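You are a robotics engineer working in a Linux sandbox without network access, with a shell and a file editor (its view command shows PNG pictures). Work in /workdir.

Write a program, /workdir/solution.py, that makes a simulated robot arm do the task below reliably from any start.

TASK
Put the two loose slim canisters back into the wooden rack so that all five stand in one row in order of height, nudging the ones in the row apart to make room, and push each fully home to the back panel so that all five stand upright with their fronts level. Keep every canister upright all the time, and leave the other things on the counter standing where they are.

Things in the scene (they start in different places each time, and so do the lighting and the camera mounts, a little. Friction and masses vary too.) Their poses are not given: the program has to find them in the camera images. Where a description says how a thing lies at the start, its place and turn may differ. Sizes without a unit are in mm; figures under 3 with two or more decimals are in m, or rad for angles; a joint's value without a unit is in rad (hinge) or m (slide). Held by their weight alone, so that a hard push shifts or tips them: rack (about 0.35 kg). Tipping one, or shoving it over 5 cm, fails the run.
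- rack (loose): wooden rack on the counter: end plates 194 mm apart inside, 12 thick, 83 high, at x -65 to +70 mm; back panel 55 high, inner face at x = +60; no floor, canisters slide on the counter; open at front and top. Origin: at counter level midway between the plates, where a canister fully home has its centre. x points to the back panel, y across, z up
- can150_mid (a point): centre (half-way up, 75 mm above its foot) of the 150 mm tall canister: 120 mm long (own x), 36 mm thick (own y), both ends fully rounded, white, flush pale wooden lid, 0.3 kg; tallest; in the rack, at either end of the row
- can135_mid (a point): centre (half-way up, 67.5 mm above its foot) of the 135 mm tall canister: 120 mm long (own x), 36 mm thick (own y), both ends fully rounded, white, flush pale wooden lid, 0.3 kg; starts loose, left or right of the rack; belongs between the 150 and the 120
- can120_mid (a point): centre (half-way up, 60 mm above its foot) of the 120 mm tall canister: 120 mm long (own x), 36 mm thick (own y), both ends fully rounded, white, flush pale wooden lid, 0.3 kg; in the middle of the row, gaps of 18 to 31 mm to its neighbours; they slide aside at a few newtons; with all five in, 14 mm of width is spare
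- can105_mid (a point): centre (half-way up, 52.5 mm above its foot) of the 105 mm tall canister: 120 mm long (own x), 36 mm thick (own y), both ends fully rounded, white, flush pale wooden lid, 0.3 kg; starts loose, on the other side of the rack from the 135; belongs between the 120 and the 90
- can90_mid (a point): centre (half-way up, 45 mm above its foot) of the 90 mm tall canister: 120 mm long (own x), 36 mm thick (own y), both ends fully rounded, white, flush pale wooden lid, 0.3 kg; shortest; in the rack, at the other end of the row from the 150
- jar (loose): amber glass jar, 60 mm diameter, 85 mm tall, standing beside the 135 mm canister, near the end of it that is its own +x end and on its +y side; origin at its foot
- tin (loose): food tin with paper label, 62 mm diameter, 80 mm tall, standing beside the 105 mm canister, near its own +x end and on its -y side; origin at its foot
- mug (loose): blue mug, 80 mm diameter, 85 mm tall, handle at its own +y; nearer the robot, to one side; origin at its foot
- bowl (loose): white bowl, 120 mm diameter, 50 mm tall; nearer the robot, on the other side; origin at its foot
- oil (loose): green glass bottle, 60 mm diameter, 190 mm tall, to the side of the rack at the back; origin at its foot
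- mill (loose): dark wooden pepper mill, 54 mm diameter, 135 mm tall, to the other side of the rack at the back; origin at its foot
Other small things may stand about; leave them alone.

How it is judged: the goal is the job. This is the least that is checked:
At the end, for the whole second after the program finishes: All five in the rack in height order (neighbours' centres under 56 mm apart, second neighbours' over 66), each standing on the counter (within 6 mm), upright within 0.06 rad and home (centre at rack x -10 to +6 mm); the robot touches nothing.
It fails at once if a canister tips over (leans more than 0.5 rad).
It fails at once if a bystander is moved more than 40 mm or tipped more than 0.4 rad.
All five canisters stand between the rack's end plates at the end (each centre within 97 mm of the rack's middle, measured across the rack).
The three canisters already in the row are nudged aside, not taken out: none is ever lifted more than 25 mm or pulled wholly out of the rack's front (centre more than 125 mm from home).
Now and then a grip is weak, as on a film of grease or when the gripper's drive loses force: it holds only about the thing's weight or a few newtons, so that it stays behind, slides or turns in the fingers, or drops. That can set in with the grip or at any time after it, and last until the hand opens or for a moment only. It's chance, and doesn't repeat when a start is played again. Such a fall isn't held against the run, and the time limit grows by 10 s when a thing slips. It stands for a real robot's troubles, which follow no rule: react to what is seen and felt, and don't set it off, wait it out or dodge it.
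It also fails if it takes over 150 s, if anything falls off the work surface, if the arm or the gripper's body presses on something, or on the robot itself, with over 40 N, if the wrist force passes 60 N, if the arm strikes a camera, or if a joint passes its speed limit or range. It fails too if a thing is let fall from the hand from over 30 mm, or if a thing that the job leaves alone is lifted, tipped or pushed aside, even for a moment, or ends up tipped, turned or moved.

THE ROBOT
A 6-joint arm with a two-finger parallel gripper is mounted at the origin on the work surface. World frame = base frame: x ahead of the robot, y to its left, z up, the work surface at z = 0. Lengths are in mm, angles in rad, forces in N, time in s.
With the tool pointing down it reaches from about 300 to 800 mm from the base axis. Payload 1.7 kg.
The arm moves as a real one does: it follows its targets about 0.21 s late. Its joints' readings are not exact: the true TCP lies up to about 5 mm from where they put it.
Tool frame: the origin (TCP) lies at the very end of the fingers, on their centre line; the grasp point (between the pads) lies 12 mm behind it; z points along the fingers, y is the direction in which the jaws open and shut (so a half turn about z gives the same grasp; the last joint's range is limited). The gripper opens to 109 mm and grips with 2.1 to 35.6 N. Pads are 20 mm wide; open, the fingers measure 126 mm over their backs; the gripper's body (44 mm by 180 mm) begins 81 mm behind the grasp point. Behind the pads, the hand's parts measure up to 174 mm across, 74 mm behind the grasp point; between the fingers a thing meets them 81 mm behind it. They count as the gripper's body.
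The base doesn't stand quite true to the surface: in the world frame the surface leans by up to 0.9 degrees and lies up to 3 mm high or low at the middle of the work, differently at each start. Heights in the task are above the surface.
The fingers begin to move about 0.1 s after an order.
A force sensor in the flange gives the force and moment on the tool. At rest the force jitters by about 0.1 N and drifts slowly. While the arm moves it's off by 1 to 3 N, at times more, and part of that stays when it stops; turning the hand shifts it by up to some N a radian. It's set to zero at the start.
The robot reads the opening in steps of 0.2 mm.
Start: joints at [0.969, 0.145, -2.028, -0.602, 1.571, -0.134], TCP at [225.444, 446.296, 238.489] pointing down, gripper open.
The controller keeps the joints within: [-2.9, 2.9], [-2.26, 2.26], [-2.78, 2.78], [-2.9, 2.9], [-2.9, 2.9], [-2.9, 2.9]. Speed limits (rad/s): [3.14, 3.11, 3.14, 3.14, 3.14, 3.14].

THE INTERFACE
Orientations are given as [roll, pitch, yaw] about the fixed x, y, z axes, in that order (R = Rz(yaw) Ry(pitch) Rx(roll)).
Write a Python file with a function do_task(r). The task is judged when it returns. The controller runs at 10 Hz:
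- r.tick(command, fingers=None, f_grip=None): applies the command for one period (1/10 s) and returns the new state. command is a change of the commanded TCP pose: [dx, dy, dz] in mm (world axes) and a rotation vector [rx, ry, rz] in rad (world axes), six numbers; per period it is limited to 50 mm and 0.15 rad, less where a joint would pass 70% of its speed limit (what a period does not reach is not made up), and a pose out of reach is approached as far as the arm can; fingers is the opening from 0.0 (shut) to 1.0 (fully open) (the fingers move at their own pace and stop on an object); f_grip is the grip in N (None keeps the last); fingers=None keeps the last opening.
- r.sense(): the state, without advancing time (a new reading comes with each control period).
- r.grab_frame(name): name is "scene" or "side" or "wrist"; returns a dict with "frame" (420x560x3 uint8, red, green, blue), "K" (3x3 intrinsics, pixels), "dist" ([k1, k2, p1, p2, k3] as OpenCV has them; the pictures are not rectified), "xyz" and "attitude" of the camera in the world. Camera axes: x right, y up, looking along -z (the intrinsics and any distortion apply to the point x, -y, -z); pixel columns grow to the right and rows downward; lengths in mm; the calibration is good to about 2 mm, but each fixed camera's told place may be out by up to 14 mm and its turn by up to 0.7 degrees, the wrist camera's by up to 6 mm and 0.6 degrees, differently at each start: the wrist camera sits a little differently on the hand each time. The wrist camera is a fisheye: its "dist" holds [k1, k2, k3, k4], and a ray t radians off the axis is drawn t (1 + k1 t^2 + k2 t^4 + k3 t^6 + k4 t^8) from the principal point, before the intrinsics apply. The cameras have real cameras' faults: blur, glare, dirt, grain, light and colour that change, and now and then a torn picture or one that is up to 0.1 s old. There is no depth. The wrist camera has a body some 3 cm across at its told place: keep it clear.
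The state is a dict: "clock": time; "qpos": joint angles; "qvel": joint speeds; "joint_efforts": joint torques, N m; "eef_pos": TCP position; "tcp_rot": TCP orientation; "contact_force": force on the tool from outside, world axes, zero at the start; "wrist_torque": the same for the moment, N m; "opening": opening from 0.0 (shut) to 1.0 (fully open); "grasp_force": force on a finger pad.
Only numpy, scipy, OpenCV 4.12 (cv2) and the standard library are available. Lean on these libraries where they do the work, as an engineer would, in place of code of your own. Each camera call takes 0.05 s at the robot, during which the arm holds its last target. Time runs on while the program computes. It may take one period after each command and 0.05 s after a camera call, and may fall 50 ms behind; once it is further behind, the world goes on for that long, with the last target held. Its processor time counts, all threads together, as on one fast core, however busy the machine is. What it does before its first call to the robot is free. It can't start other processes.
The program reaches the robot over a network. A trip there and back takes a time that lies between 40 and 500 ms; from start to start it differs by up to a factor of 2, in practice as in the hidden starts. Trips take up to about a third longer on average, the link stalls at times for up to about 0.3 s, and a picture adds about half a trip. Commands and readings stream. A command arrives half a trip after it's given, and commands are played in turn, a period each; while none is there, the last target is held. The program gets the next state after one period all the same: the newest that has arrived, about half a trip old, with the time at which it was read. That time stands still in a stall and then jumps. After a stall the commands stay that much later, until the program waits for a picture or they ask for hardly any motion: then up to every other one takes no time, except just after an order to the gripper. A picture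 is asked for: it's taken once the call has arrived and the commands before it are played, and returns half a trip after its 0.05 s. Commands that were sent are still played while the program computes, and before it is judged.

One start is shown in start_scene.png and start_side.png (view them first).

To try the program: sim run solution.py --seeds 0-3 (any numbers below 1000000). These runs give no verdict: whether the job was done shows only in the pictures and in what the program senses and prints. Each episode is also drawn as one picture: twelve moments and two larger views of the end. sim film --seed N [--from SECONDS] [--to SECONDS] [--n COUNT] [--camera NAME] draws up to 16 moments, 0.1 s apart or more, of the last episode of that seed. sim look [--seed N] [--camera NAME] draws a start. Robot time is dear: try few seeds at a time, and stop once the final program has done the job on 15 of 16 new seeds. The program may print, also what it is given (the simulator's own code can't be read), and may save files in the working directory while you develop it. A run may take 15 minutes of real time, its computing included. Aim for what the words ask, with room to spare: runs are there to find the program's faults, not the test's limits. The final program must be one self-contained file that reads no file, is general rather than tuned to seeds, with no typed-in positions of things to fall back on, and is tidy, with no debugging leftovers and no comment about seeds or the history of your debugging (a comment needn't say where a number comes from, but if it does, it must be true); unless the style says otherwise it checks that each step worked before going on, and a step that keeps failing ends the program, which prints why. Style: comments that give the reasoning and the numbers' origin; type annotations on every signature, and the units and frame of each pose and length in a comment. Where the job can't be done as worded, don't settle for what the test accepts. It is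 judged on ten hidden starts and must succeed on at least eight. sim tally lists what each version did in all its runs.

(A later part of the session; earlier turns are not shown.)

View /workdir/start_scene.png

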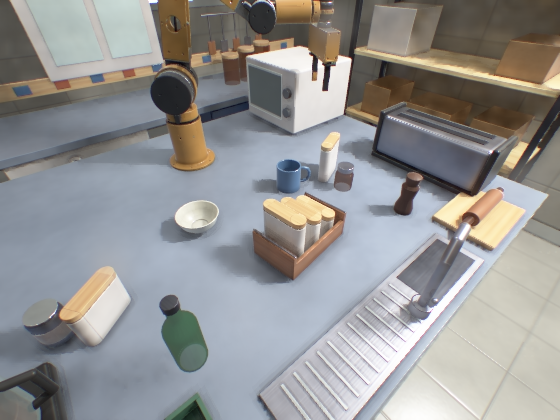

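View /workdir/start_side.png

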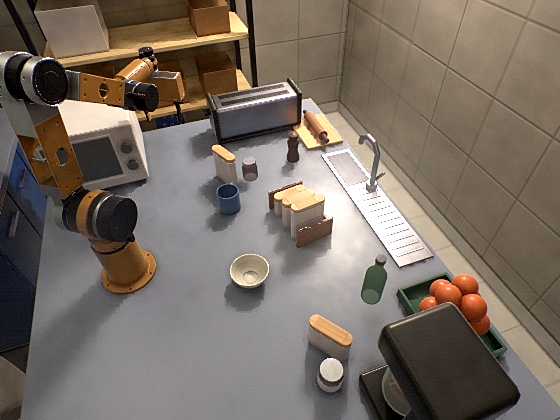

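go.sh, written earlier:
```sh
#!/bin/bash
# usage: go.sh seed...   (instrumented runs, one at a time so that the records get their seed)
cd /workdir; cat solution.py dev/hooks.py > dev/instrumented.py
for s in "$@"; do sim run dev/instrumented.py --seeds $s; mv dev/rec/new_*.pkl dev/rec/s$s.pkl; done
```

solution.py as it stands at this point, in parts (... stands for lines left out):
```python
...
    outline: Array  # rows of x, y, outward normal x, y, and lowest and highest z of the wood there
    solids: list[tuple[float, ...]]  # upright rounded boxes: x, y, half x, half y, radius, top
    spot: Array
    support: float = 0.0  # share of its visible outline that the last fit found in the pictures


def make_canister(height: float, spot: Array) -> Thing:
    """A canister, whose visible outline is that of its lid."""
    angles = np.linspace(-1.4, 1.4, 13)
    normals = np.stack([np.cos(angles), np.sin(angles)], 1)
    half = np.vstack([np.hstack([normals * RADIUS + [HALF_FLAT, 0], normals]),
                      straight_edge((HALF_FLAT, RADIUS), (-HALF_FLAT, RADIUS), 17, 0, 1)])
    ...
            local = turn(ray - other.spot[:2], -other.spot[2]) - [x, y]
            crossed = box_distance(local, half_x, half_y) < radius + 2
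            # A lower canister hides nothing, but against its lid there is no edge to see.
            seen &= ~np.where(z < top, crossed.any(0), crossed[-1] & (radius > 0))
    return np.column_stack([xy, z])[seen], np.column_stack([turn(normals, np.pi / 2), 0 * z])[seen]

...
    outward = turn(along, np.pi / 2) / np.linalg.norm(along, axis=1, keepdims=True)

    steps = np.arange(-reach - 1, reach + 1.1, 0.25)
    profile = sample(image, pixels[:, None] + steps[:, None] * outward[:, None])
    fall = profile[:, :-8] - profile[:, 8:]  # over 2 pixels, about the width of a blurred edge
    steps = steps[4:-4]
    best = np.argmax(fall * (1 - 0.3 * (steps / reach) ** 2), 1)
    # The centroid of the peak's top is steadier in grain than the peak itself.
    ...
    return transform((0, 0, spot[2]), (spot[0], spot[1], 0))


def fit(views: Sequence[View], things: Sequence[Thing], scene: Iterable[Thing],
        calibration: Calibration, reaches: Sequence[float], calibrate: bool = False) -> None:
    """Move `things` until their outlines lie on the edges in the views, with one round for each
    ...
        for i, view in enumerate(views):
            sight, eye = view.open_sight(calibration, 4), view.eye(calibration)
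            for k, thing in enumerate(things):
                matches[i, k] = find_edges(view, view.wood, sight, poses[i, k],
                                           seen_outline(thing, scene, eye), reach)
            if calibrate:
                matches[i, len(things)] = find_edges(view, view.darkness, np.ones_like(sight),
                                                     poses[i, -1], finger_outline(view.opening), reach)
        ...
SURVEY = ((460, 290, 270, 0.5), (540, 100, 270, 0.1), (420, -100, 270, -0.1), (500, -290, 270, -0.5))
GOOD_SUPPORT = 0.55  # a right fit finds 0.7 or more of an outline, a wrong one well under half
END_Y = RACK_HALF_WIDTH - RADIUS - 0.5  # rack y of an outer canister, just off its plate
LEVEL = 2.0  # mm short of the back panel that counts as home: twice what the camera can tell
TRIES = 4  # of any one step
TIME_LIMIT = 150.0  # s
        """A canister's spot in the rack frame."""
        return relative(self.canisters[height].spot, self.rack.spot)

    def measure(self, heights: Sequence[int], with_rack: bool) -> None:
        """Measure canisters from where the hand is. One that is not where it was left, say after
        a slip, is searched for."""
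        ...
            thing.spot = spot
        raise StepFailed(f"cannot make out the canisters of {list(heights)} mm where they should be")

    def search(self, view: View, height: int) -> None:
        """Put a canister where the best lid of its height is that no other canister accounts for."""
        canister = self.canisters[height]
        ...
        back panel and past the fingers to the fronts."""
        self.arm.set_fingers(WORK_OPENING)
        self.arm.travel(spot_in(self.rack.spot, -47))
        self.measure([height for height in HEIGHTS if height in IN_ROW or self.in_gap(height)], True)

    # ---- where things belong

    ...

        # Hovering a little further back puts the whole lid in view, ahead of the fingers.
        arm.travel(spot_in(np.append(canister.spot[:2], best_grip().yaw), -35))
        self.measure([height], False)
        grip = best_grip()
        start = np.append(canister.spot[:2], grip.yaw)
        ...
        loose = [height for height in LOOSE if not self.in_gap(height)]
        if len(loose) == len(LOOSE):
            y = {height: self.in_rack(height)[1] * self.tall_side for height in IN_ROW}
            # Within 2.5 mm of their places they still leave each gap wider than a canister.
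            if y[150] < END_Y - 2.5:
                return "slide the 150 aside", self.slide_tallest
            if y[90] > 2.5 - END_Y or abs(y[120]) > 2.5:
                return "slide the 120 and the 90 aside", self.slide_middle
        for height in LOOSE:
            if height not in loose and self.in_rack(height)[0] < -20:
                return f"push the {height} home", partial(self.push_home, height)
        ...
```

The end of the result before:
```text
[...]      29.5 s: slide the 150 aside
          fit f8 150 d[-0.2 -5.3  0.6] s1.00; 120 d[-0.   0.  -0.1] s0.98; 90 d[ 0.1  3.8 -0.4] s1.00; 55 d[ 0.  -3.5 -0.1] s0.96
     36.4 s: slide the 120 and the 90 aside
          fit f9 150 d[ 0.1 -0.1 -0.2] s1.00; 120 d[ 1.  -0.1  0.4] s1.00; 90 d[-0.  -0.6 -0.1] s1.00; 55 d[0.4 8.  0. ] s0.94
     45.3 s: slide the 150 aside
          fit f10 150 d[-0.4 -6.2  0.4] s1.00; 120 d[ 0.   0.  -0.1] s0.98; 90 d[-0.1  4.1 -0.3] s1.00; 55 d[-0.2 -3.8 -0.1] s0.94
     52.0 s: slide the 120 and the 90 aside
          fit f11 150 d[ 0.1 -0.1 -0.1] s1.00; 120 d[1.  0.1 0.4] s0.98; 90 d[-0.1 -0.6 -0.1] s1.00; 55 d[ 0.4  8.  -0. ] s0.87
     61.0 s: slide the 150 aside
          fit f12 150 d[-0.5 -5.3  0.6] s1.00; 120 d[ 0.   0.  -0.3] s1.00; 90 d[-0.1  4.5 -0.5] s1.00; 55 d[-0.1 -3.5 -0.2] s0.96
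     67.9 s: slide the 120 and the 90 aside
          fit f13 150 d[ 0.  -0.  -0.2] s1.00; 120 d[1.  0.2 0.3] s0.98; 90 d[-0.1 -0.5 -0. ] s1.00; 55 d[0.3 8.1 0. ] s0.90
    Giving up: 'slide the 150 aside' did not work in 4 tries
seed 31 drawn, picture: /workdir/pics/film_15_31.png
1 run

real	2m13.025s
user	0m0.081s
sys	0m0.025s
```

```bash
cd /workdir/dev; cat > vw.py <<'E'
import sys,pickle,numpy as np,cv2
sys.path.insert(0,'/workdir')
from solution import *
np.set_printoptions(suppress=True,linewidth=170)
CIT=from_rpy([2.8843,-0.0001,1.5715],[72.02,6.79,-162.64])@np.diag([1.,-1,-1,1])
def rec(seed): return pickle.load(open(f'/workdir/dev/rec/s{seed}.pkl','rb'))
def view(R,i): f,s=R['frames'][i]; return View(f,CIT,s['opening']*109)
def state(R,i):
    _,th,m,c=[f for f in R['fits'] if f[0]==i][-1]
    return [make_rack(s) if h==55 else make_canister(h,s) for h,s,_ in th],Calibration(m,c)
def draw(v,things,cal,box=(150,40,410,270),k=3,feat=False):
    im=np.dstack([np.clip(v.wood*250+60,0,255)]*3).astype(np.uint8) if feat else np.clip(v.colour*(120/np.median(v.grey[50:280,100:460])),0,255).astype(np.uint8)
    im=cv2.resize(im,None,fx=k,fy=k,interpolation=cv2.INTER_CUBIC); eye=v.eye(cal)
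    for t in things:
        P,n=seen_outline(t,things,eye)
        for p in v.project(eye,apply(placement(t.spot),P)): cv2.circle(im,tuple(np.round(((p+.5)*k-.5)*8).astype(int).tolist()),7,(255,0,0) if len(t.solids)==1 else (0,255,0),-1,cv2.LINE_AA,3)
    return im[box[1]*k:box[3]*k,box[0]*k:box[2]*k]
if __name__=='__main__':
    R=rec(sys.argv[1]); rows=[]
    for i in map(int,sys.argv[2:]):
        v=view(R,i); rows.append(np.hstack([draw(v,*state(R,i),feat=f) for f in (0,1)]))
    cv2.imwrite('t.png',np.vstack(rows)[...,::-1])
E
python3 vw.py 31 6 7
```

View /workdir/dev/t.png

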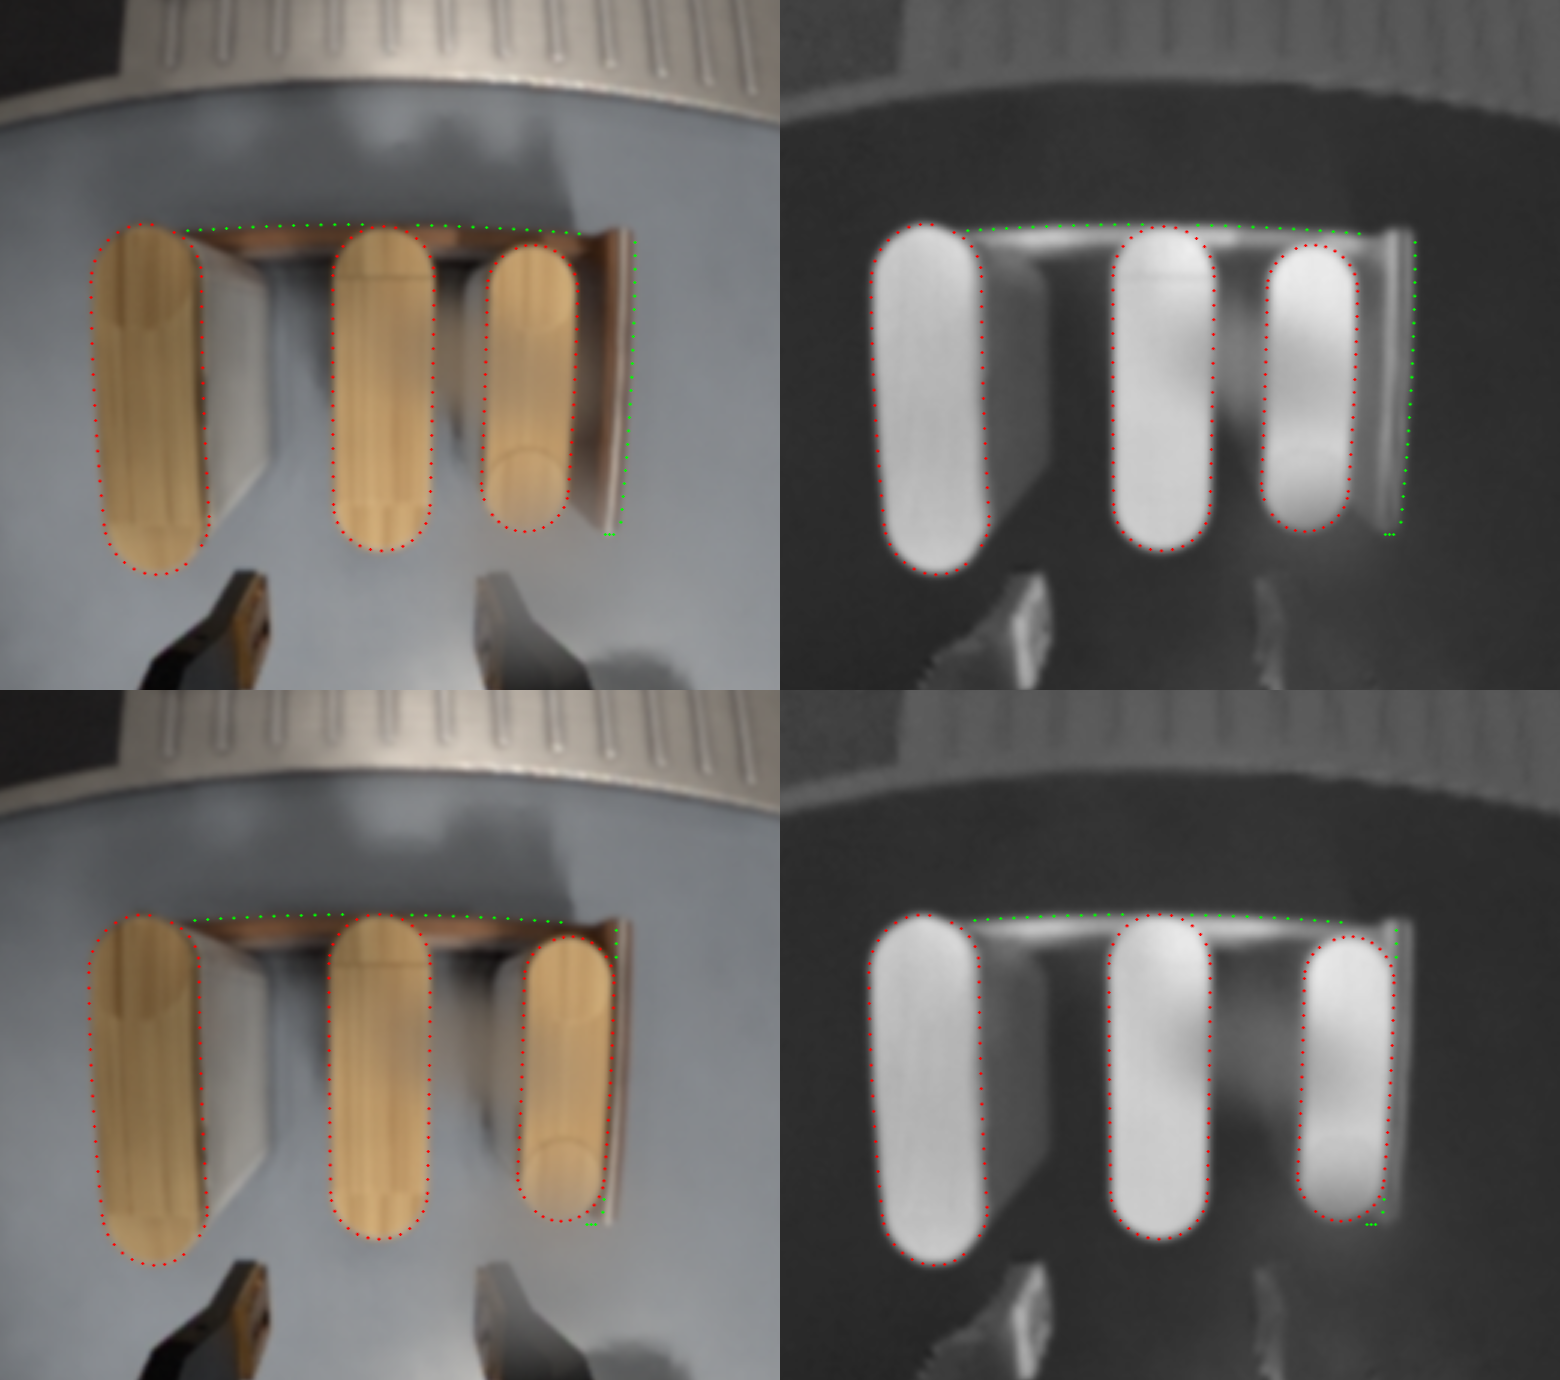

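```bash
cd /workdir; python3 - <<'E'
s=open('solution.py').read()
def rep(a,b):
    global s
    assert s.count(a)==1,(s.count(a),a)
    s=s.replace(a,b)
rep('''    profile = sample(image, pixels[:, None] + steps[:, None] * outward[:, None])
    fall = profile[:, :-8] - profile[:, 8:]  # over 2 pixels, about the width of a blurred edge
''','''    across = pixels[:, None] + steps[:, None] * outward[:, None]
    profile = sample(image, across)
    # The fall is taken over 2 pixels, about the width of a blurred edge.
    fall = (profile[:, :-8] - profile[:, 8:]) * sample(sight, across[:, 4:-4])
''')
rep('''                matches[i, k] = find_edges(view, view.wood, sight, poses[i, k],
                                           seen_outline(thing, scene, eye), reach)
''','''                # A lid's strong edge would draw the faint edge of a plate next to it.
                lids = [] if thing.is_canister else [other for other in scene if other.is_canister]
                matches[i, k] = find_edges(view, view.wood, without_lids(sight, view, eye, lids),
                                           poses[i, k], seen_outline(thing, scene, eye), reach)
''')
rep('''def fit(views''','''def without_lids(sight: Array, view: View, eye: Array, canisters: Sequence[Thing]) -> Array:
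    """A view's `sight` less these canisters' lids and the 2 pixels of blur about them."""
    sight = sight.copy()
    for canister in canisters:
        rims = np.vstack([canister.outline[:, [0, 1, level]] for level in (4, 5)])
        pixels = np.round(view.project(eye, apply(placement(canister.spot), rims)))
        hull = cv2.convexHull(pixels.astype(np.int32))
        cv2.polylines(cv2.fillConvexPoly(sight, hull, 0), [hull], True, 0, 4)
    return sight


def fit(views''')
rep('''found in the pictures

''','''found in the pictures

    @property
    def is_canister(self) -> bool:
        return len(self.solids) == 1

''')
rep("crossed[-1] & (radius > 0))","crossed[-1] & other.is_canister)")
a=s.index('    def measure('); b=s.index('    def search(')
s=s[:a]+'''    def measure(self, heights: Sequence[int]) -> View:
        """Measure canisters from where the hand is, and return the picture. One that is not where
        it was left, say after a slip, is searched for."""
        wanted = [self.canisters[height] for height in heights]
        expected = [canister.spot for canister in wanted]
        for _ in range(3):  # a picture may be torn
            view = self.arm.look()
            fit([view], wanted, self.things, self.calibration, (7, 3, 2))
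            for height in heights:
                if self.canisters[height].support < GOOD_SUPPORT:
                    self.search(view, height)
                    fit([view], wanted, self.things, self.calibration, (7, 3, 2))
            if min(canister.support for canister in wanted) >= GOOD_SUPPORT:
                return view
            for canister, spot in zip(wanted, expected):
                canister.spot = spot
        raise StepFailed(f"cannot make out the canisters of {list(heights)} mm")

    def measure_rack(self, view: View) -> None:
        """Follow the rack if it has been nudged. Its edges are faint and lie close together, so
        the narrowest search that fits is believed, and with no fit it is taken to have stayed."""
        expected = self.rack.spot
        for reaches in ((2.5, 2), (8, 3, 2)):
            fit([view], [self.rack], self.things, self.calibration, reaches)
            if self.rack.support >= GOOD_SUPPORT:
                return
            self.rack.spot = expected

'''+s[b:]
rep('''        self.measure([height for height in HEIGHTS if height in IN_ROW or self.in_gap(height)], True)
''','''        self.measure_rack(self.measure([height for height in HEIGHTS
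                                        if height in IN_ROW or self.in_gap(height)]))
''')
rep("self.measure([height], False)","self.measure([height])")
rep('''            # Within 2.5 mm of their places they still leave each gap wider than a canister.
            if y[150] < END_Y - 2.5:
                return "slide the 150 aside", self.slide_tallest
            if y[90] > 2.5 - END_Y or abs(y[120]) > 2.5:
                return "slide the 120 and the 90 aside", self.slide_middle
''','''            if min(y[150] - y[120], y[120] - y[90]) - 2 * RADIUS < WIDE_GAP:
                if y[150] < END_Y - 2.5:
                    return "slide the 150 aside", self.slide_tallest
                return "slide the 120 and the 90 aside", self.slide_middle
''')
rep('''LEVEL = 2.0''','''WIDE_GAP = 40.0  # mm: 2 to spare either side of a canister, of the 3.5 that the rack can give
LEVEL = 2.0''')
open('solution.py','w').write(s)
E
cd dev; cat > t7.py <<'E'
from vw import *
R=rec(31)
for i in (5,6,7,9):
    th,cal=state(R,i); r=state(R,6)[0][-1]; v=view(R,i)
    for re in ((2.5,2),(8,3,2)):
        rack=make_rack(r.spot); fit([v],[rack],th[:3]+[rack],cal,re); print(i,re,(rack.spot-r.spot).round(3),rack.support)
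E
python3 t7.py; ./go.sh 31
```

```text
5 (2.5, 2) [-0.373  0.486  0.   ] 0.9565217391304348
5 (8, 3, 2) [-0.378  0.487  0.001] 0.9565217391304348
6 (2.5, 2) [-0.078  0.121  0.   ] 0.96
6 (8, 3, 2) [-0.086  0.13  -0.   ] 0.96
7 (2.5, 2) [-0.109 -0.001 -0.001] 0.9591836734693877
7 (8, 3, 2) [-0.112  0.001 -0.001] 0.9591836734693877
9 (2.5, 2) [ 0.088 -0.005 -0.002] 0.5
9 (8, 3, 2) [ 0.358  4.812 -0.001] 0.9591836734693877
seed 31: ran (74.8 s, 1.91 s of it while the program computed)
  peaks (forces smoothed over 0.04 s; joint_speed as a share of its limit): {'wrist_N': 7.96, 'joint_speed': 0.5}
  printed:
          mount [ 0.0021 -0.0063 -0.0105] [-3.9  3.2  0.6] lean [ 0.0031 -0.0111 -0.    ] 3.0 rack [655.05 -31.38  -0.01] [0.88, 1.0, 1.0, 0.99, 1.0, 1.0]
          fit f5 150 d[0.  0.7 0.5] s1.00; 120 d[ 0.4  0.4 -0. ] s1.00; 90 d[ 0.   0.2 -0.3] s1.00
          fit f5 55 d[-0.4  1.1  0. ] s0.96
     13.3 s: slide the 150 aside
          fit f6 150 d[-0.2 -0.5  0.6] s1.00; 120 d[-0.1 -0.  -0.1] s1.00; 90 d[-0.  -0.1 -0.1] s1.00
          fit f6 55 d[ 0.3 -0.4 -0. ] s0.96
     20.4 s: slide the 120 and the 90 aside
          fit f7 150 d[ 0.1  0.  -0.1] s1.00; 120 d[ 0.9 -0.2  0.6] s0.98; 90 d[ 0.5  0.3 -0.1] s1.00
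          fit f7 55 d[ 0.1 -0.1 -0.1] s0.98
     29.5 s: put the 135 in
          fit f8 135 d[ 1.5 -0.5  0.1] s1.00
          carry 36.7 0 74.0 lift 8.0 len 388.0
          fit f9 143 d[-0.4  0.4 -0. ] s0.85
          carry 40.5 0 74.0 lift 8.0 len 64.0
          fit f10 150 d[-0.1  0.2  0.1] s1.00; 135 d[ 0.2 -0.3 -1.5] s1.00; 120 d[-0.1 -0.4 -0.7] s1.00; 90 d[ 0.  -0.1 -0.2] s1.00
          fit f10 55 d[0. 0. 0.] s0.98
     50.8 s: put the 105 in
          fit f11 105 d[0.9 1.  0.1] s1.00
          carry 58.2 0 74.0 lift 8.0 len 522.0
          fit f12 113 d[ 0.2  0.4 -0.1] s1.00
          carry 62.9 0 74.0 lift 8.0 len 64.0
          fit f13 150 d[-0.  0.  0.] s1.00; 135 d[0.  0.1 0.6] s1.00; 120 d[ 0.1  0.3 -0.1] s1.00; 105 d[ 0.4 -1.2 -3.1] s0.94; 90 d[ 0.1 -0.1 -0.1] s1.00
          fit f13 55 d[ 0.1  0.  -0.1] s0.93
     73.2 s: finished; rack x, y in mm: 150: -1.4, 78.8, 135: 0.1, 38.9, 120: 0.2, -0.1, 105: 0.4, -40.4, 90: -0.8, -78.3
seed 31 drawn, picture: /workdir/pics/film_16_31.png
1 run
```

View /workdir/pics/film_16_31.png

```bash
cd /workdir/dev; cat > pl.py <<'E'
from vw import *
R=rec(sys.argv[1]); t0,t1=float(sys.argv[2]),float(sys.argv[3])
for c,k,s in R['ticks']:
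    if t0<=s['clock']<=t1: print('%.2f'%s['clock'],c[:3].round(1),s['eef_pos'].round(1),s['contact_force'].round(1),round(s['opening']*109,1),round(s['grasp_force'],1),k or '')
E
python3 pl.py 31 34.5 49; python3 vw.py 31 9 13
```

View /workdir/dev/t.png

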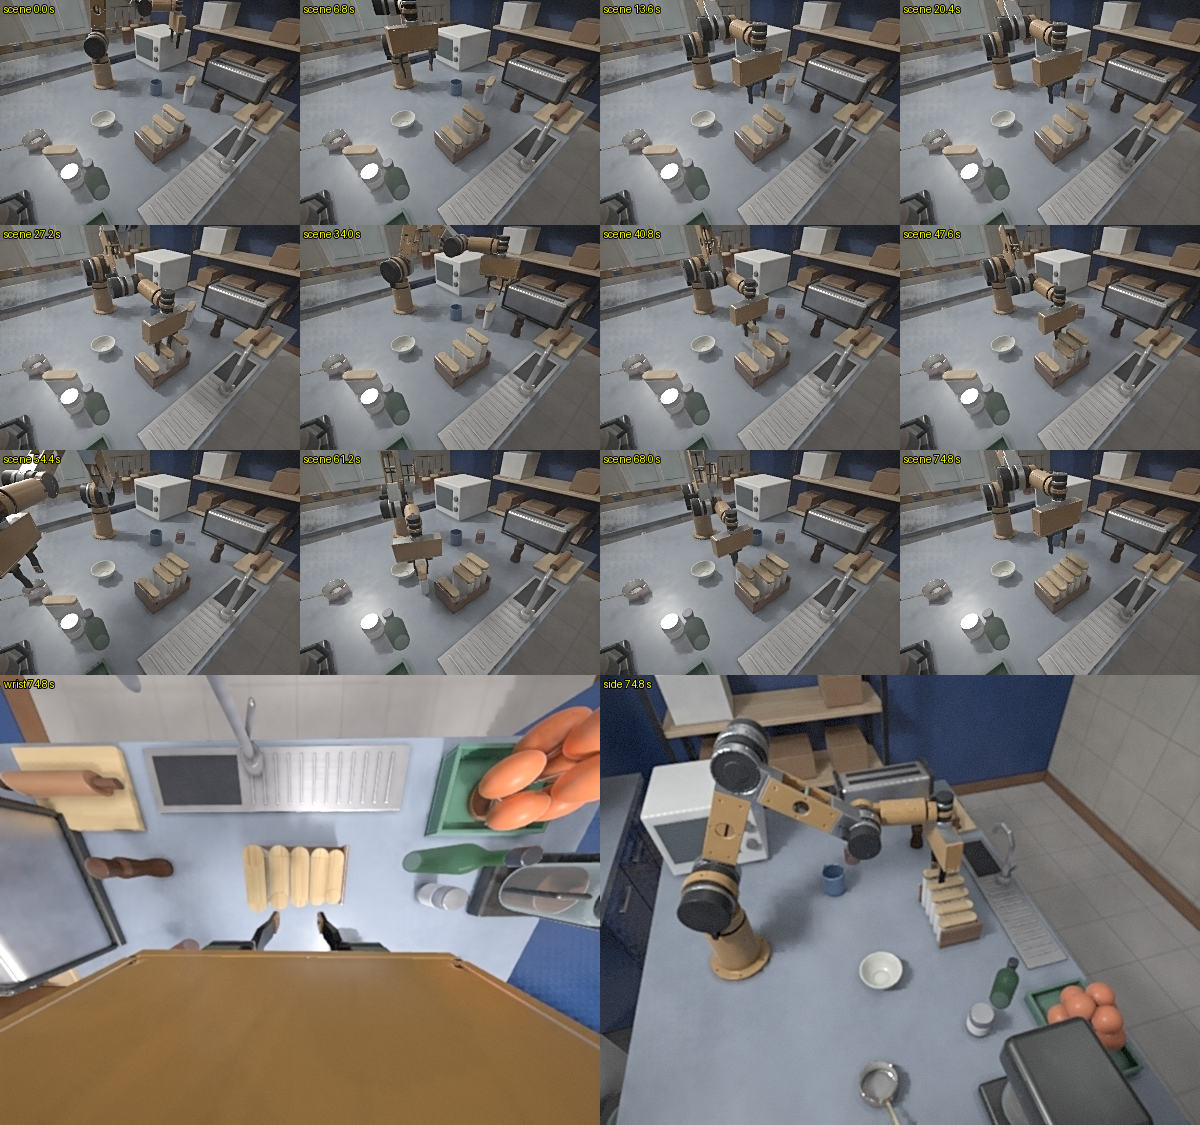

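```text
34.54 [ 0.1  0.  -8.3] [505.9 319.2 151.5] [-0.8 -3.1  0.7] 51.9 0.0 
34.65 [ 0.1  0.  -6.2] [505.9 319.2 137.6] [-1.2 -2.6  0.4] 51.9 0.0 
34.71 [ 0.   0.  -3.8] [506.  319.2 130.1] [-1.7 -3.3  0. ] 51.9 0.0 
34.83 [ 0.   0.  -1.3] [506.  319.2 114.8] [-2.  -4.1  0. ] 51.9 0.0 
34.94 [0. 0. 0.] [506.  319.1 103. ] [-0.9 -2.9 -0. ] 51.9 0.0 
35.01 [0. 0. 0.] [506.1 319.2  96.6] [-0.8 -2.9 -0.5] 51.9 0.0 
35.10 [0. 0. 0.] [506.2 319.2  89.4] [-0.8 -4.3  0.4] 51.9 0.0 
35.23 [0. 0. 0.] [506.3 319.2  82.5] [-1.2 -2.7 -0.3] 51.9 0.0 
35.35 [0. 0. 0.] [506.4 319.4  79.3] [-1.5 -3.1 -0.1] 51.9 0.0 
35.44 [0. 0. 0.] [506.6 319.4  78.5] [-1.2 -3.   0.5] 51.9 0.0 {'fingers': 0.0, 'f_grip': 25.0}
35.53 [0. 0. 0.] [506.7 319.5  78.3] [-0.9 -3.2  0.6] 51.9 0.0 
35.64 [0. 0. 0.] [506.7 319.5  78. ] [-1.1 -3.4  0.3] 51.9 0.0 
35.74 [0. 0. 0.] [506.6 319.4  77.8] [-1.  -3.   0.6] 51.9 0.0 
35.79 [0. 0. 0.] [506.6 319.4  77.8] [-0.9 -3.4  0.2] 51.9 0.0 
35.92 [0. 0. 0.] [506.6 319.4  77.6] [-1.  -3.6  0.2] 43.4 0.0 
36.03 [0. 0. 0.] [506.6 319.4  77.6] [-1.2 -3.6  0.6] 35.9 25.0 
36.12 [-0. -0.  2.] [506.6 319.4  77.6] [-1.3 -3.4  0.7] 35.9 25.0 
36.25 [-0. -0.  4.] [506.6 319.4  77.6] [-1.3 -3.7  0.6] 35.9 25.0 
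36.34 [-0. -0.  2.] [506.5 319.4  77.5] [-1.1 -3.5  0.6] 35.9 25.0 
36.44 [0. 0. 0.] [506.6 319.4  77.6] [-1.1 -3.6  0.7] 35.9 25.0 
36.55 [0. 0. 0.] [506.6 319.4  77.6] [-1.1 -3.6  0.6] 35.9 25.0 
36.65 [0. 0. 0.] [506.6 319.4  77.6] [-1.1 -3.6  0.6] 35.9 25.0 
36.73 [0. 0. 0.] [506.2 319.2  77.7] [-0.6 -3.5 -2.8] 35.9 25.0 
36.79 [ 0.4 -1.   0. ] [505.6 319.   78.8] [-0.6 -3.1 -4.1] 35.9 25.0 
36.92 [ 1.2 -3.1  0. ] [505.7 319.   82.8] [-0.9 -2.7 -3.3] 35.9 25.0 
36.98 [ 1.6 -5.2  0. ] [505.8 319.   83.7] [-0.9 -3.  -3.4] 35.9 25.0 
37.12 [ 1.4 -7.2 -0. ] [505.6 318.9  84.3] [-0.9 -2.8 -3.5] 35.9 25.0 
37.23 [ 0.8 -9.2 -0. ] [505.4 318.9  84.3] [-1.2 -2.7 -3.6] 35.9 25.0 
37.35 [  0.3 -11.   -0. ] [505.7 318.5  84.5] [-1.5 -3.  -3.6] 35.9 25.0 
37.43 [ -0.2 -12.6  -0. ] [506.6 317.3  84.9] [-1.3 -3.2 -3.8] 35.9 25.0 
37.54 [ -0.6 -14.   -0.1] [508.9 314.2  85.7] [-1.5 -2.4 -4.5] 35.9 25.0 
37.60 [ -0.9 -15.3  -0.1] [510.1 311.5  86.1] [-0.3 -1.8 -3.5] 35.9 25.0 
37.75 [ -1.1 -16.4  -0.1] [510.9 300.6  85.1] [-1.1 -1.  -3.5] 35.9 25.0 
37.84 [ -1.3 -17.2  -0.1] [511.7 292.2  85.2] [ 0.4 -2.6 -2.9] 35.9 25.0 
37.90 [ -1.3 -17.8  -0.1] [512.  286.1  85.1] [-1.  -2.2 -2.4] 35.9 25.0 
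38.02 [ -1.4 -18.1  -0.1] [512.1 271.   85.1] [-0.1 -2.  -2.2] 35.9 25.0 
38.10 [ -1.4 -18.3  -0.1] [511.8 260.9  85.1] [ 0.3 -2.  -2.3] 35.9 25.0 
38.23 [ -1.3 -18.1  -0.1] [511.  242.3  85.1] [ 0.  -2.7 -4.3] 35.9 25.0 
38.33 [ -1.1 -17.7  -0.1] [510.  224.9  85. ] [-0.2 -3.  -2.2] 35.9 25.0 
38.44 [ -0.9 -17.1  -0.1] [508.7 206.5  85. ] [-0.4 -2.7 -3.5] 35.9 25.0 
38.55 [ -0.5 -16.3  -0.1] [507.4 187.3  84.9] [ 0.  -3.3 -3.6] 35.9 25.0 
38.63 [  0.  -15.1  -0. ] [506.3 172.3  84.9] [-1.  -1.6 -4.6] 35.9 25.0 
38.72 [  0.7 -13.8  -0. ] [505.2 157.2  84.8] [-0.6 -2.  -2.7] 35.9 25.0 
38.83 [  1.4 -12.2  -0. ] [503.8 137.7  84.8] [ 0.9 -3.2 -3.2] 35.9 25.0 
38.93 [  2.  -10.4  -0. ] [502.6 118.6  84.7] [ 0.4 -2.9 -1.3] 35.9 25.0 
39.05 [ 2.3 -8.4 -0. ] [501.7  98.8  84.6] [ 0.  -2.6 -3.9] 35.9 25.0 
39.12 [ 2.3 -6.5  0. ] [501.4  86.7  84.6] [-0.9 -1.1 -4.1] 35.9 25.0 
39.21 [ 1.8 -4.6  0. ] [501.3  74.   84.6] [-0.1 -0.4 -3.1] 35.9 25.0 
39.30 [ 1.2 -2.8  0. ] [501.7  61.   84.5] [ 0.9 -3.1 -3.1] 35.9 25.0 
39.45 [ 0.4 -0.9  0. ] [503.2  42.5  84.5] [ 0.6 -2.5 -3.2] 35.9 25.0 
39.53 [0. 0. 0.] [503.9  34.   84.5] [ 1.  -2.  -2.1] 35.9 25.0 
39.64 [0. 0. 0.] [505.9  24.9  85.5] [ 0.5 -1.3 -2.6] 35.9 25.0 
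39.73 [0. 0. 0.] [509.   18.7  87.3] [ 0.3 -1.8 -2.8] 35.9 25.0 
39.83 [0. 0. 0.] [510.8  14.2  88. ] [-0.4 -1.4 -3.1] 35.9 25.0 
39.91 [0. 0. 0.] [511.8  11.6  87.4] [-0.4 -1.6 -3. ] 35.9 25.0 
40.63 [ 0.7 -0.   0. ] [512.5   9.2  84.6] [ 0.3 -1.7 -2.8] 35.9 25.0 
40.72 [ 2.1 -0.   0. ] [512.5   9.2  84.6] [ 0.3 -1.6 -2.9] 35.9 25.0 
40.83 [ 3.3 -0.   0. ] [512.5   9.1  84.6] [ 0.2 -1.5 -2.8] 35.9 25.0 
40.90 [ 4.5 -0.   0. ] [512.5   9.1  84.6] [ 0.3 -1.7 -2.8] 35.9 25.0 
41.03 [ 5.4 -0.   0.1] [512.7   9.1  84.6] [ 0.4 -1.9 -2.8] 35.9 25.0 
41.12 [ 6.1 -0.1  0.1] [513.2   9.1  84.6] [ 0.2 -1.5 -2.9] 35.9 25.0 
41.23 [ 6.5 -0.1  0.1] [515.1   8.8  84.6] [ 0.2 -1.5 -3.4] 35.9 25.0 
41.33 [ 6.7 -0.1  0.1] [518.1   8.5  84.7] [-0.4 -1.6 -3.8] 35.9 25.0 
41.42 [ 6.5 -0.1  0.1] [521.7   8.1  84.7] [-0.3 -1.4 -3.3] 35.9 25.0 
41.52 [ 6.1 -0.1  0.1] [525.9   7.6  84.7] [-0.4 -0.9 -3.3] 35.9 25.0 
41.63 [ 5.4 -0.   0.1] [531.9   7.5  84.7] [-0.1 -2.2 -2.5] 35.9 25.0 
41.69 [ 4.5 -0.   0. ] [535.4   7.8  84.8] [ 0.  -1.6 -2.9] 35.9 25.0 
41.79 [ 3.3 -0.   0. ] [541.7   8.2  84.8] [-0.3 -2.2 -3.7] 35.9 25.0 
41.90 [ 2.1 -0.   0. ] [548.7   8.5  84.9] [ 0.2 -1.2 -2.6] 35.9 25.0 
41.97 [ 0.7 -0.   0. ] [552.9   8.6  84.9] [ 0.4 -0.9 -3.3] 35.9 25.0 
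42.12 [0. 0. 0.] [562.2   8.7  85. ] [ 0.3 -2.1 -2.6] 35.9 25.0 {'fingers': None, 'f_grip': 5.0}
42.23 [ 0.  0. -2.] [567.1   8.7  85.1] [ 0.1 -2.1 -3. ] 35.9 25.0 
42.31 [ 0.  0. -4.] [570.4   8.6  85.1] [-0.4 -2.1 -2.6] 35.9 25.0 
42.41 [ 0.  0. -2.] [573.4   8.6  85.2] [ 0.2 -1.4 -2.6] 36.1 5.0 
42.53 [0. 0. 0.] [575.4   8.6  85.2] [ 0.3 -2.  -2.7] 36.1 5.0 
42.62 [0. 0. 0.] [576.1   8.6  85.1] [ 0.  -2.  -2.8] 36.1 5.0 
42.67 [0. 0. 0.] [576.1   8.6  84.7] [ 0.4 -1.7 -2.6] 36.1 5.0 {'fingers': 0.47706422018348627, 'f_grip': 25.0}
42.78 [0. 0. 0.] [575.1   8.8  81.4] [ 0.7 -1.9 -3.5] 36.1 5.0 
42.93 [0. 0. 0.] [575.8   8.7  77.9] [ 0.8 -2.  -2.9] 36.1 5.0 
43.03 [0. 0. 0.] [576.3   8.6  77.2] [ 0.3 -1.8 -2.6] 35.9 25.0 
43.12 [0. 0. 0.] [576.8   8.6  77.6] [ 0.1 -2.1  0.7] 37.0 0.0 
43.23 [0. 0. 0.] [577.2   8.6  78. ] [-0.  -2.  -0.2] 48.3 0.0 
43.33 [-0.  0.  0.] [577.2   8.5  78. ] [-0.1 -2.  -0.2] 51.6 0.0 
43.41 [-3.9  0.  -0. ] [577.2   8.6  77.9] [ 0.1 -1.7 -0.2] 51.9 0.0 
43.41 [-11.    0.1  -0.1] [577.2   8.6  77.9] [ 0.1 -1.7 -0.2] 51.9 0.0 
43.62 [-15.8   0.1  -0.2] [577.3   8.6  78. ] [ 0.2 -1.9 -0.1] 51.9 0.0 
43.73 [-17.6   0.2  -0.2] [577.2   8.6  78. ] [ 0.3 -1.9 -0.1] 51.9 0.0 
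43.83 [-15.8   0.1  -0.2] [577.5   8.5  78.2] [ 0.5 -2.1  0.2] 51.9 0.0 
43.89 [-11.    0.1  -0.1] [576.8   8.6  77.9] [ 0.4 -1.9  0.1] 51.9 0.0 
43.97 [-3.9  0.  -0. ] [572.7   9.   75.4] [ 0.2 -1.7  0.3] 51.9 0.0 
44.06 [0. 0. 0.] [564.1   9.9  73.5] [ 0.9 -2.5 -0.9] 51.9 0.0 
44.19 [0. 0. 0.] [547.   11.4  73.9] [ 0.9 -2.2  0.2] 51.9 0.0 
44.32 [0. 0. 0.] [527.7  11.7  74.1] [-0.1 -2.7 -1. ] 51.9 0.0 {'fingers': 0.0, 'f_grip': 5.0}
44.42 [0. 0. 0.] [512.9  11.7  74.1] [ 1.  -1.2 -0. ] 51.9 0.0 
44.53 [0. 0. 0.] [503.4  11.7  74.3] [ 0.7 -0.9 -0. ] 51.9 0.0 
44.63 [0. 0. 0.] [499.7  11.1  74.9] [ 0.7 -2.2  0.1] 51.9 0.0 
44.70 [0. 0. 0.] [498.8  10.5  75.4] [ 0.2 -2.1 -0. ] 51.9 0.0 
44.83 [0. 0. 0.] [498.1   9.8  75.9] [ 0.5 -1.8 -0.2] 38.6 0.0 
44.93 [0. 0. 0.] [497.9   9.5  76.1] [ 0.1 -1.7  0.1] 23.4 0.0 
45.03 [0. 0. 0.] [497.8   9.4  76.2] [ 0.3 -1.7  0.2] 7.7 0.0 
45.13 [0. 0. 0.] [497.7   9.3  76.3] [ 0.3 -1.7 -0.2] 1.0 0.0 
45.21 [ 0.3 -0.   0. ] [497.7   9.3  76.4] [ 0.4 -1.5  0.1] 0.5 0.0 
45.29 [ 1. -0.  0.] [497.7   9.3  76.4] [ 0.6 -1.4  0.3] 0.5 0.0 
45.42 [ 1.7 -0.   0. ] [497.6   9.3  76.4] [ 0.3 -1.5  0. ] 0.5 0.0 
45.51 [ 2.3 -0.   0. ] [497.6   9.3  76.4] [ 0.3 -1.7  0.2] 0.5 0.0 
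45.61 [ 2.9 -0.   0. ] [497.6   9.3  76.4] [ 0.4 -1.6 -0. ] 0.5 0.0 
45.73 [ 3.5 -0.   0. ] [497.6   9.3  76.4] [ 0.5 -1.8  0.1] 0.5 0.0 
45.83 [ 4. -0.  0.] [497.6   9.3  76.4] [ 0.4 -1.3 -0.1] 0.5 0.0 
45.92 [ 4.4 -0.   0. ] [498.4   9.2  76.9] [ 0.7 -0.8  0.2] 0.5 0.0 
46.02 [ 4.8 -0.   0.1] [501.8   8.8  78.7] [-0.3 -1.8 -0.8] 0.5 0.0 
46.13 [ 5.1 -0.   0.1] [504.8   8.4  79. ] [-0.5 -1.6 -0.2] 0.5 0.0 
46.23 [ 5.3 -0.   0.1] [507.4   8.2  78. ] [-0.5 -1.9  0.5] 0.5 0.5 
46.33 [ 5.4 -0.   0.1] [510.7   7.7  77.2] [-0.6 -2.5  0.7] 0.5 0.4 
46.41 [ 5.5 -0.   0.1] [513.6   7.8  76.9] [-0.5 -2.2  1.1] 0.5 0.4 
46.52 [ 5.4 -0.   0.1] [518.3   8.3  76.8] [-0.3 -1.2  0.5] 0.5 0.4 
46.62 [ 5.3 -0.   0.1] [523.5   8.7  76.8] [-0.9 -1.6  0.8] 0.5 0.4 
46.72 [ 5.1 -0.   0.1] [528.1   8.8  76.8] [-1.2 -1.6  0.8] 0.5 0.4 
46.82 [ 4.8 -0.   0.1] [533.3   8.9  76.8] [-0.7 -1.4 -0.6] 0.5 0.4 
46.92 [ 4.4 -0.   0. ] [539.1   8.9  76.9] [-1.  -1.9  0.6] 0.5 0.4 
46.99 [ 4. -0.  0.] [542.7   8.9  76.9] [-0.4 -1.4  0.9] 0.5 0.4 
47.11 [ 3.5 -0.   0. ] [549.    8.8  77. ] [-1.5 -2.   0.1] 0.5 0.4 
47.22 [ 2.9 -0.   0. ] [554.6   8.8  77. ] [-0.1 -2.6  1.1] 0.5 0.4 
47.33 [ 2.3 -0.   0. ] [560.5   8.8  77.1] [-0.8 -2.1  0.4] 0.5 0.4 
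47.42 [ 1.7 -0.   0. ] [564.8   8.7  77.1] [-1.1 -1.3  0.9] 0.5 0.4 
47.50 [ 1. -0.  0.] [568.    8.7  77.1] [-0.7 -2.1  0.6] 0.5 0.4 
47.59 [ 0.3 -0.   0. ] [571.7   8.7  77.2] [-0.3 -2.2  0.3] 0.5 0.4 
47.67 [0. 0. 0.] [574.7   8.6  77.2] [-0.  -1.6  0.4] 0.5 0.4 
47.83 [0. 0. 0.] [579.1   8.6  77.3] [-1.1 -1.5  0.6] 0.5 0.4 
47.93 [-2.  0. -0.] [581.5   8.6  77.3] [-0.6 -1.7  0.6] 0.5 0.4 
48.03 [-4.  0. -0.] [583.    8.6  77.3] [-0.6 -2.1  0.3] 0.5 0.4 
48.13 [-2.  0. -0.] [583.9   8.6  77.3] [-0.7 -1.7 -0. ] 0.5 0.4 
48.21 [0. 0. 0.] [584.2   8.6  77.3] [-0.8 -1.5  0.3] 0.5 0.4 {'fingers': 0.47706422018348627, 'f_grip': None}
48.29 [-0. -0.  4.] [584.4   8.6  77.3] [-1.4 -1.9  0.5] 0.5 0.7 
48.42 [-0.1 -0.  11.6] [584.4   8.6  77.3] [-1.3 -1.8  0.6] 0.5 0.7 
48.47 [-0.2 -0.1 17.8] [584.1   8.6  77.1] [ 0.4 -1.9  0.6] 0.5 0.0 
48.63 [-0.2 -0.1 21.9] [578.    9.2  74.1] [ 0.6 -2.2 -0.2] 1.1 0.0 
48.73 [-0.3 -0.1 23.3] [576.9   9.3  75.3] [ 0.4 -2.2 -0.4] 11.4 0.0 
48.83 [-0.2 -0.1 21.9] [577.1   9.3  78.3] [-0.  -1.7 -0.8] 26.5 0.0 
48.92 [-0.2 -0.1 17.8] [577.1   9.2  84.9] [-0.3 -1.4 -1. ] 42.2 0.0
```

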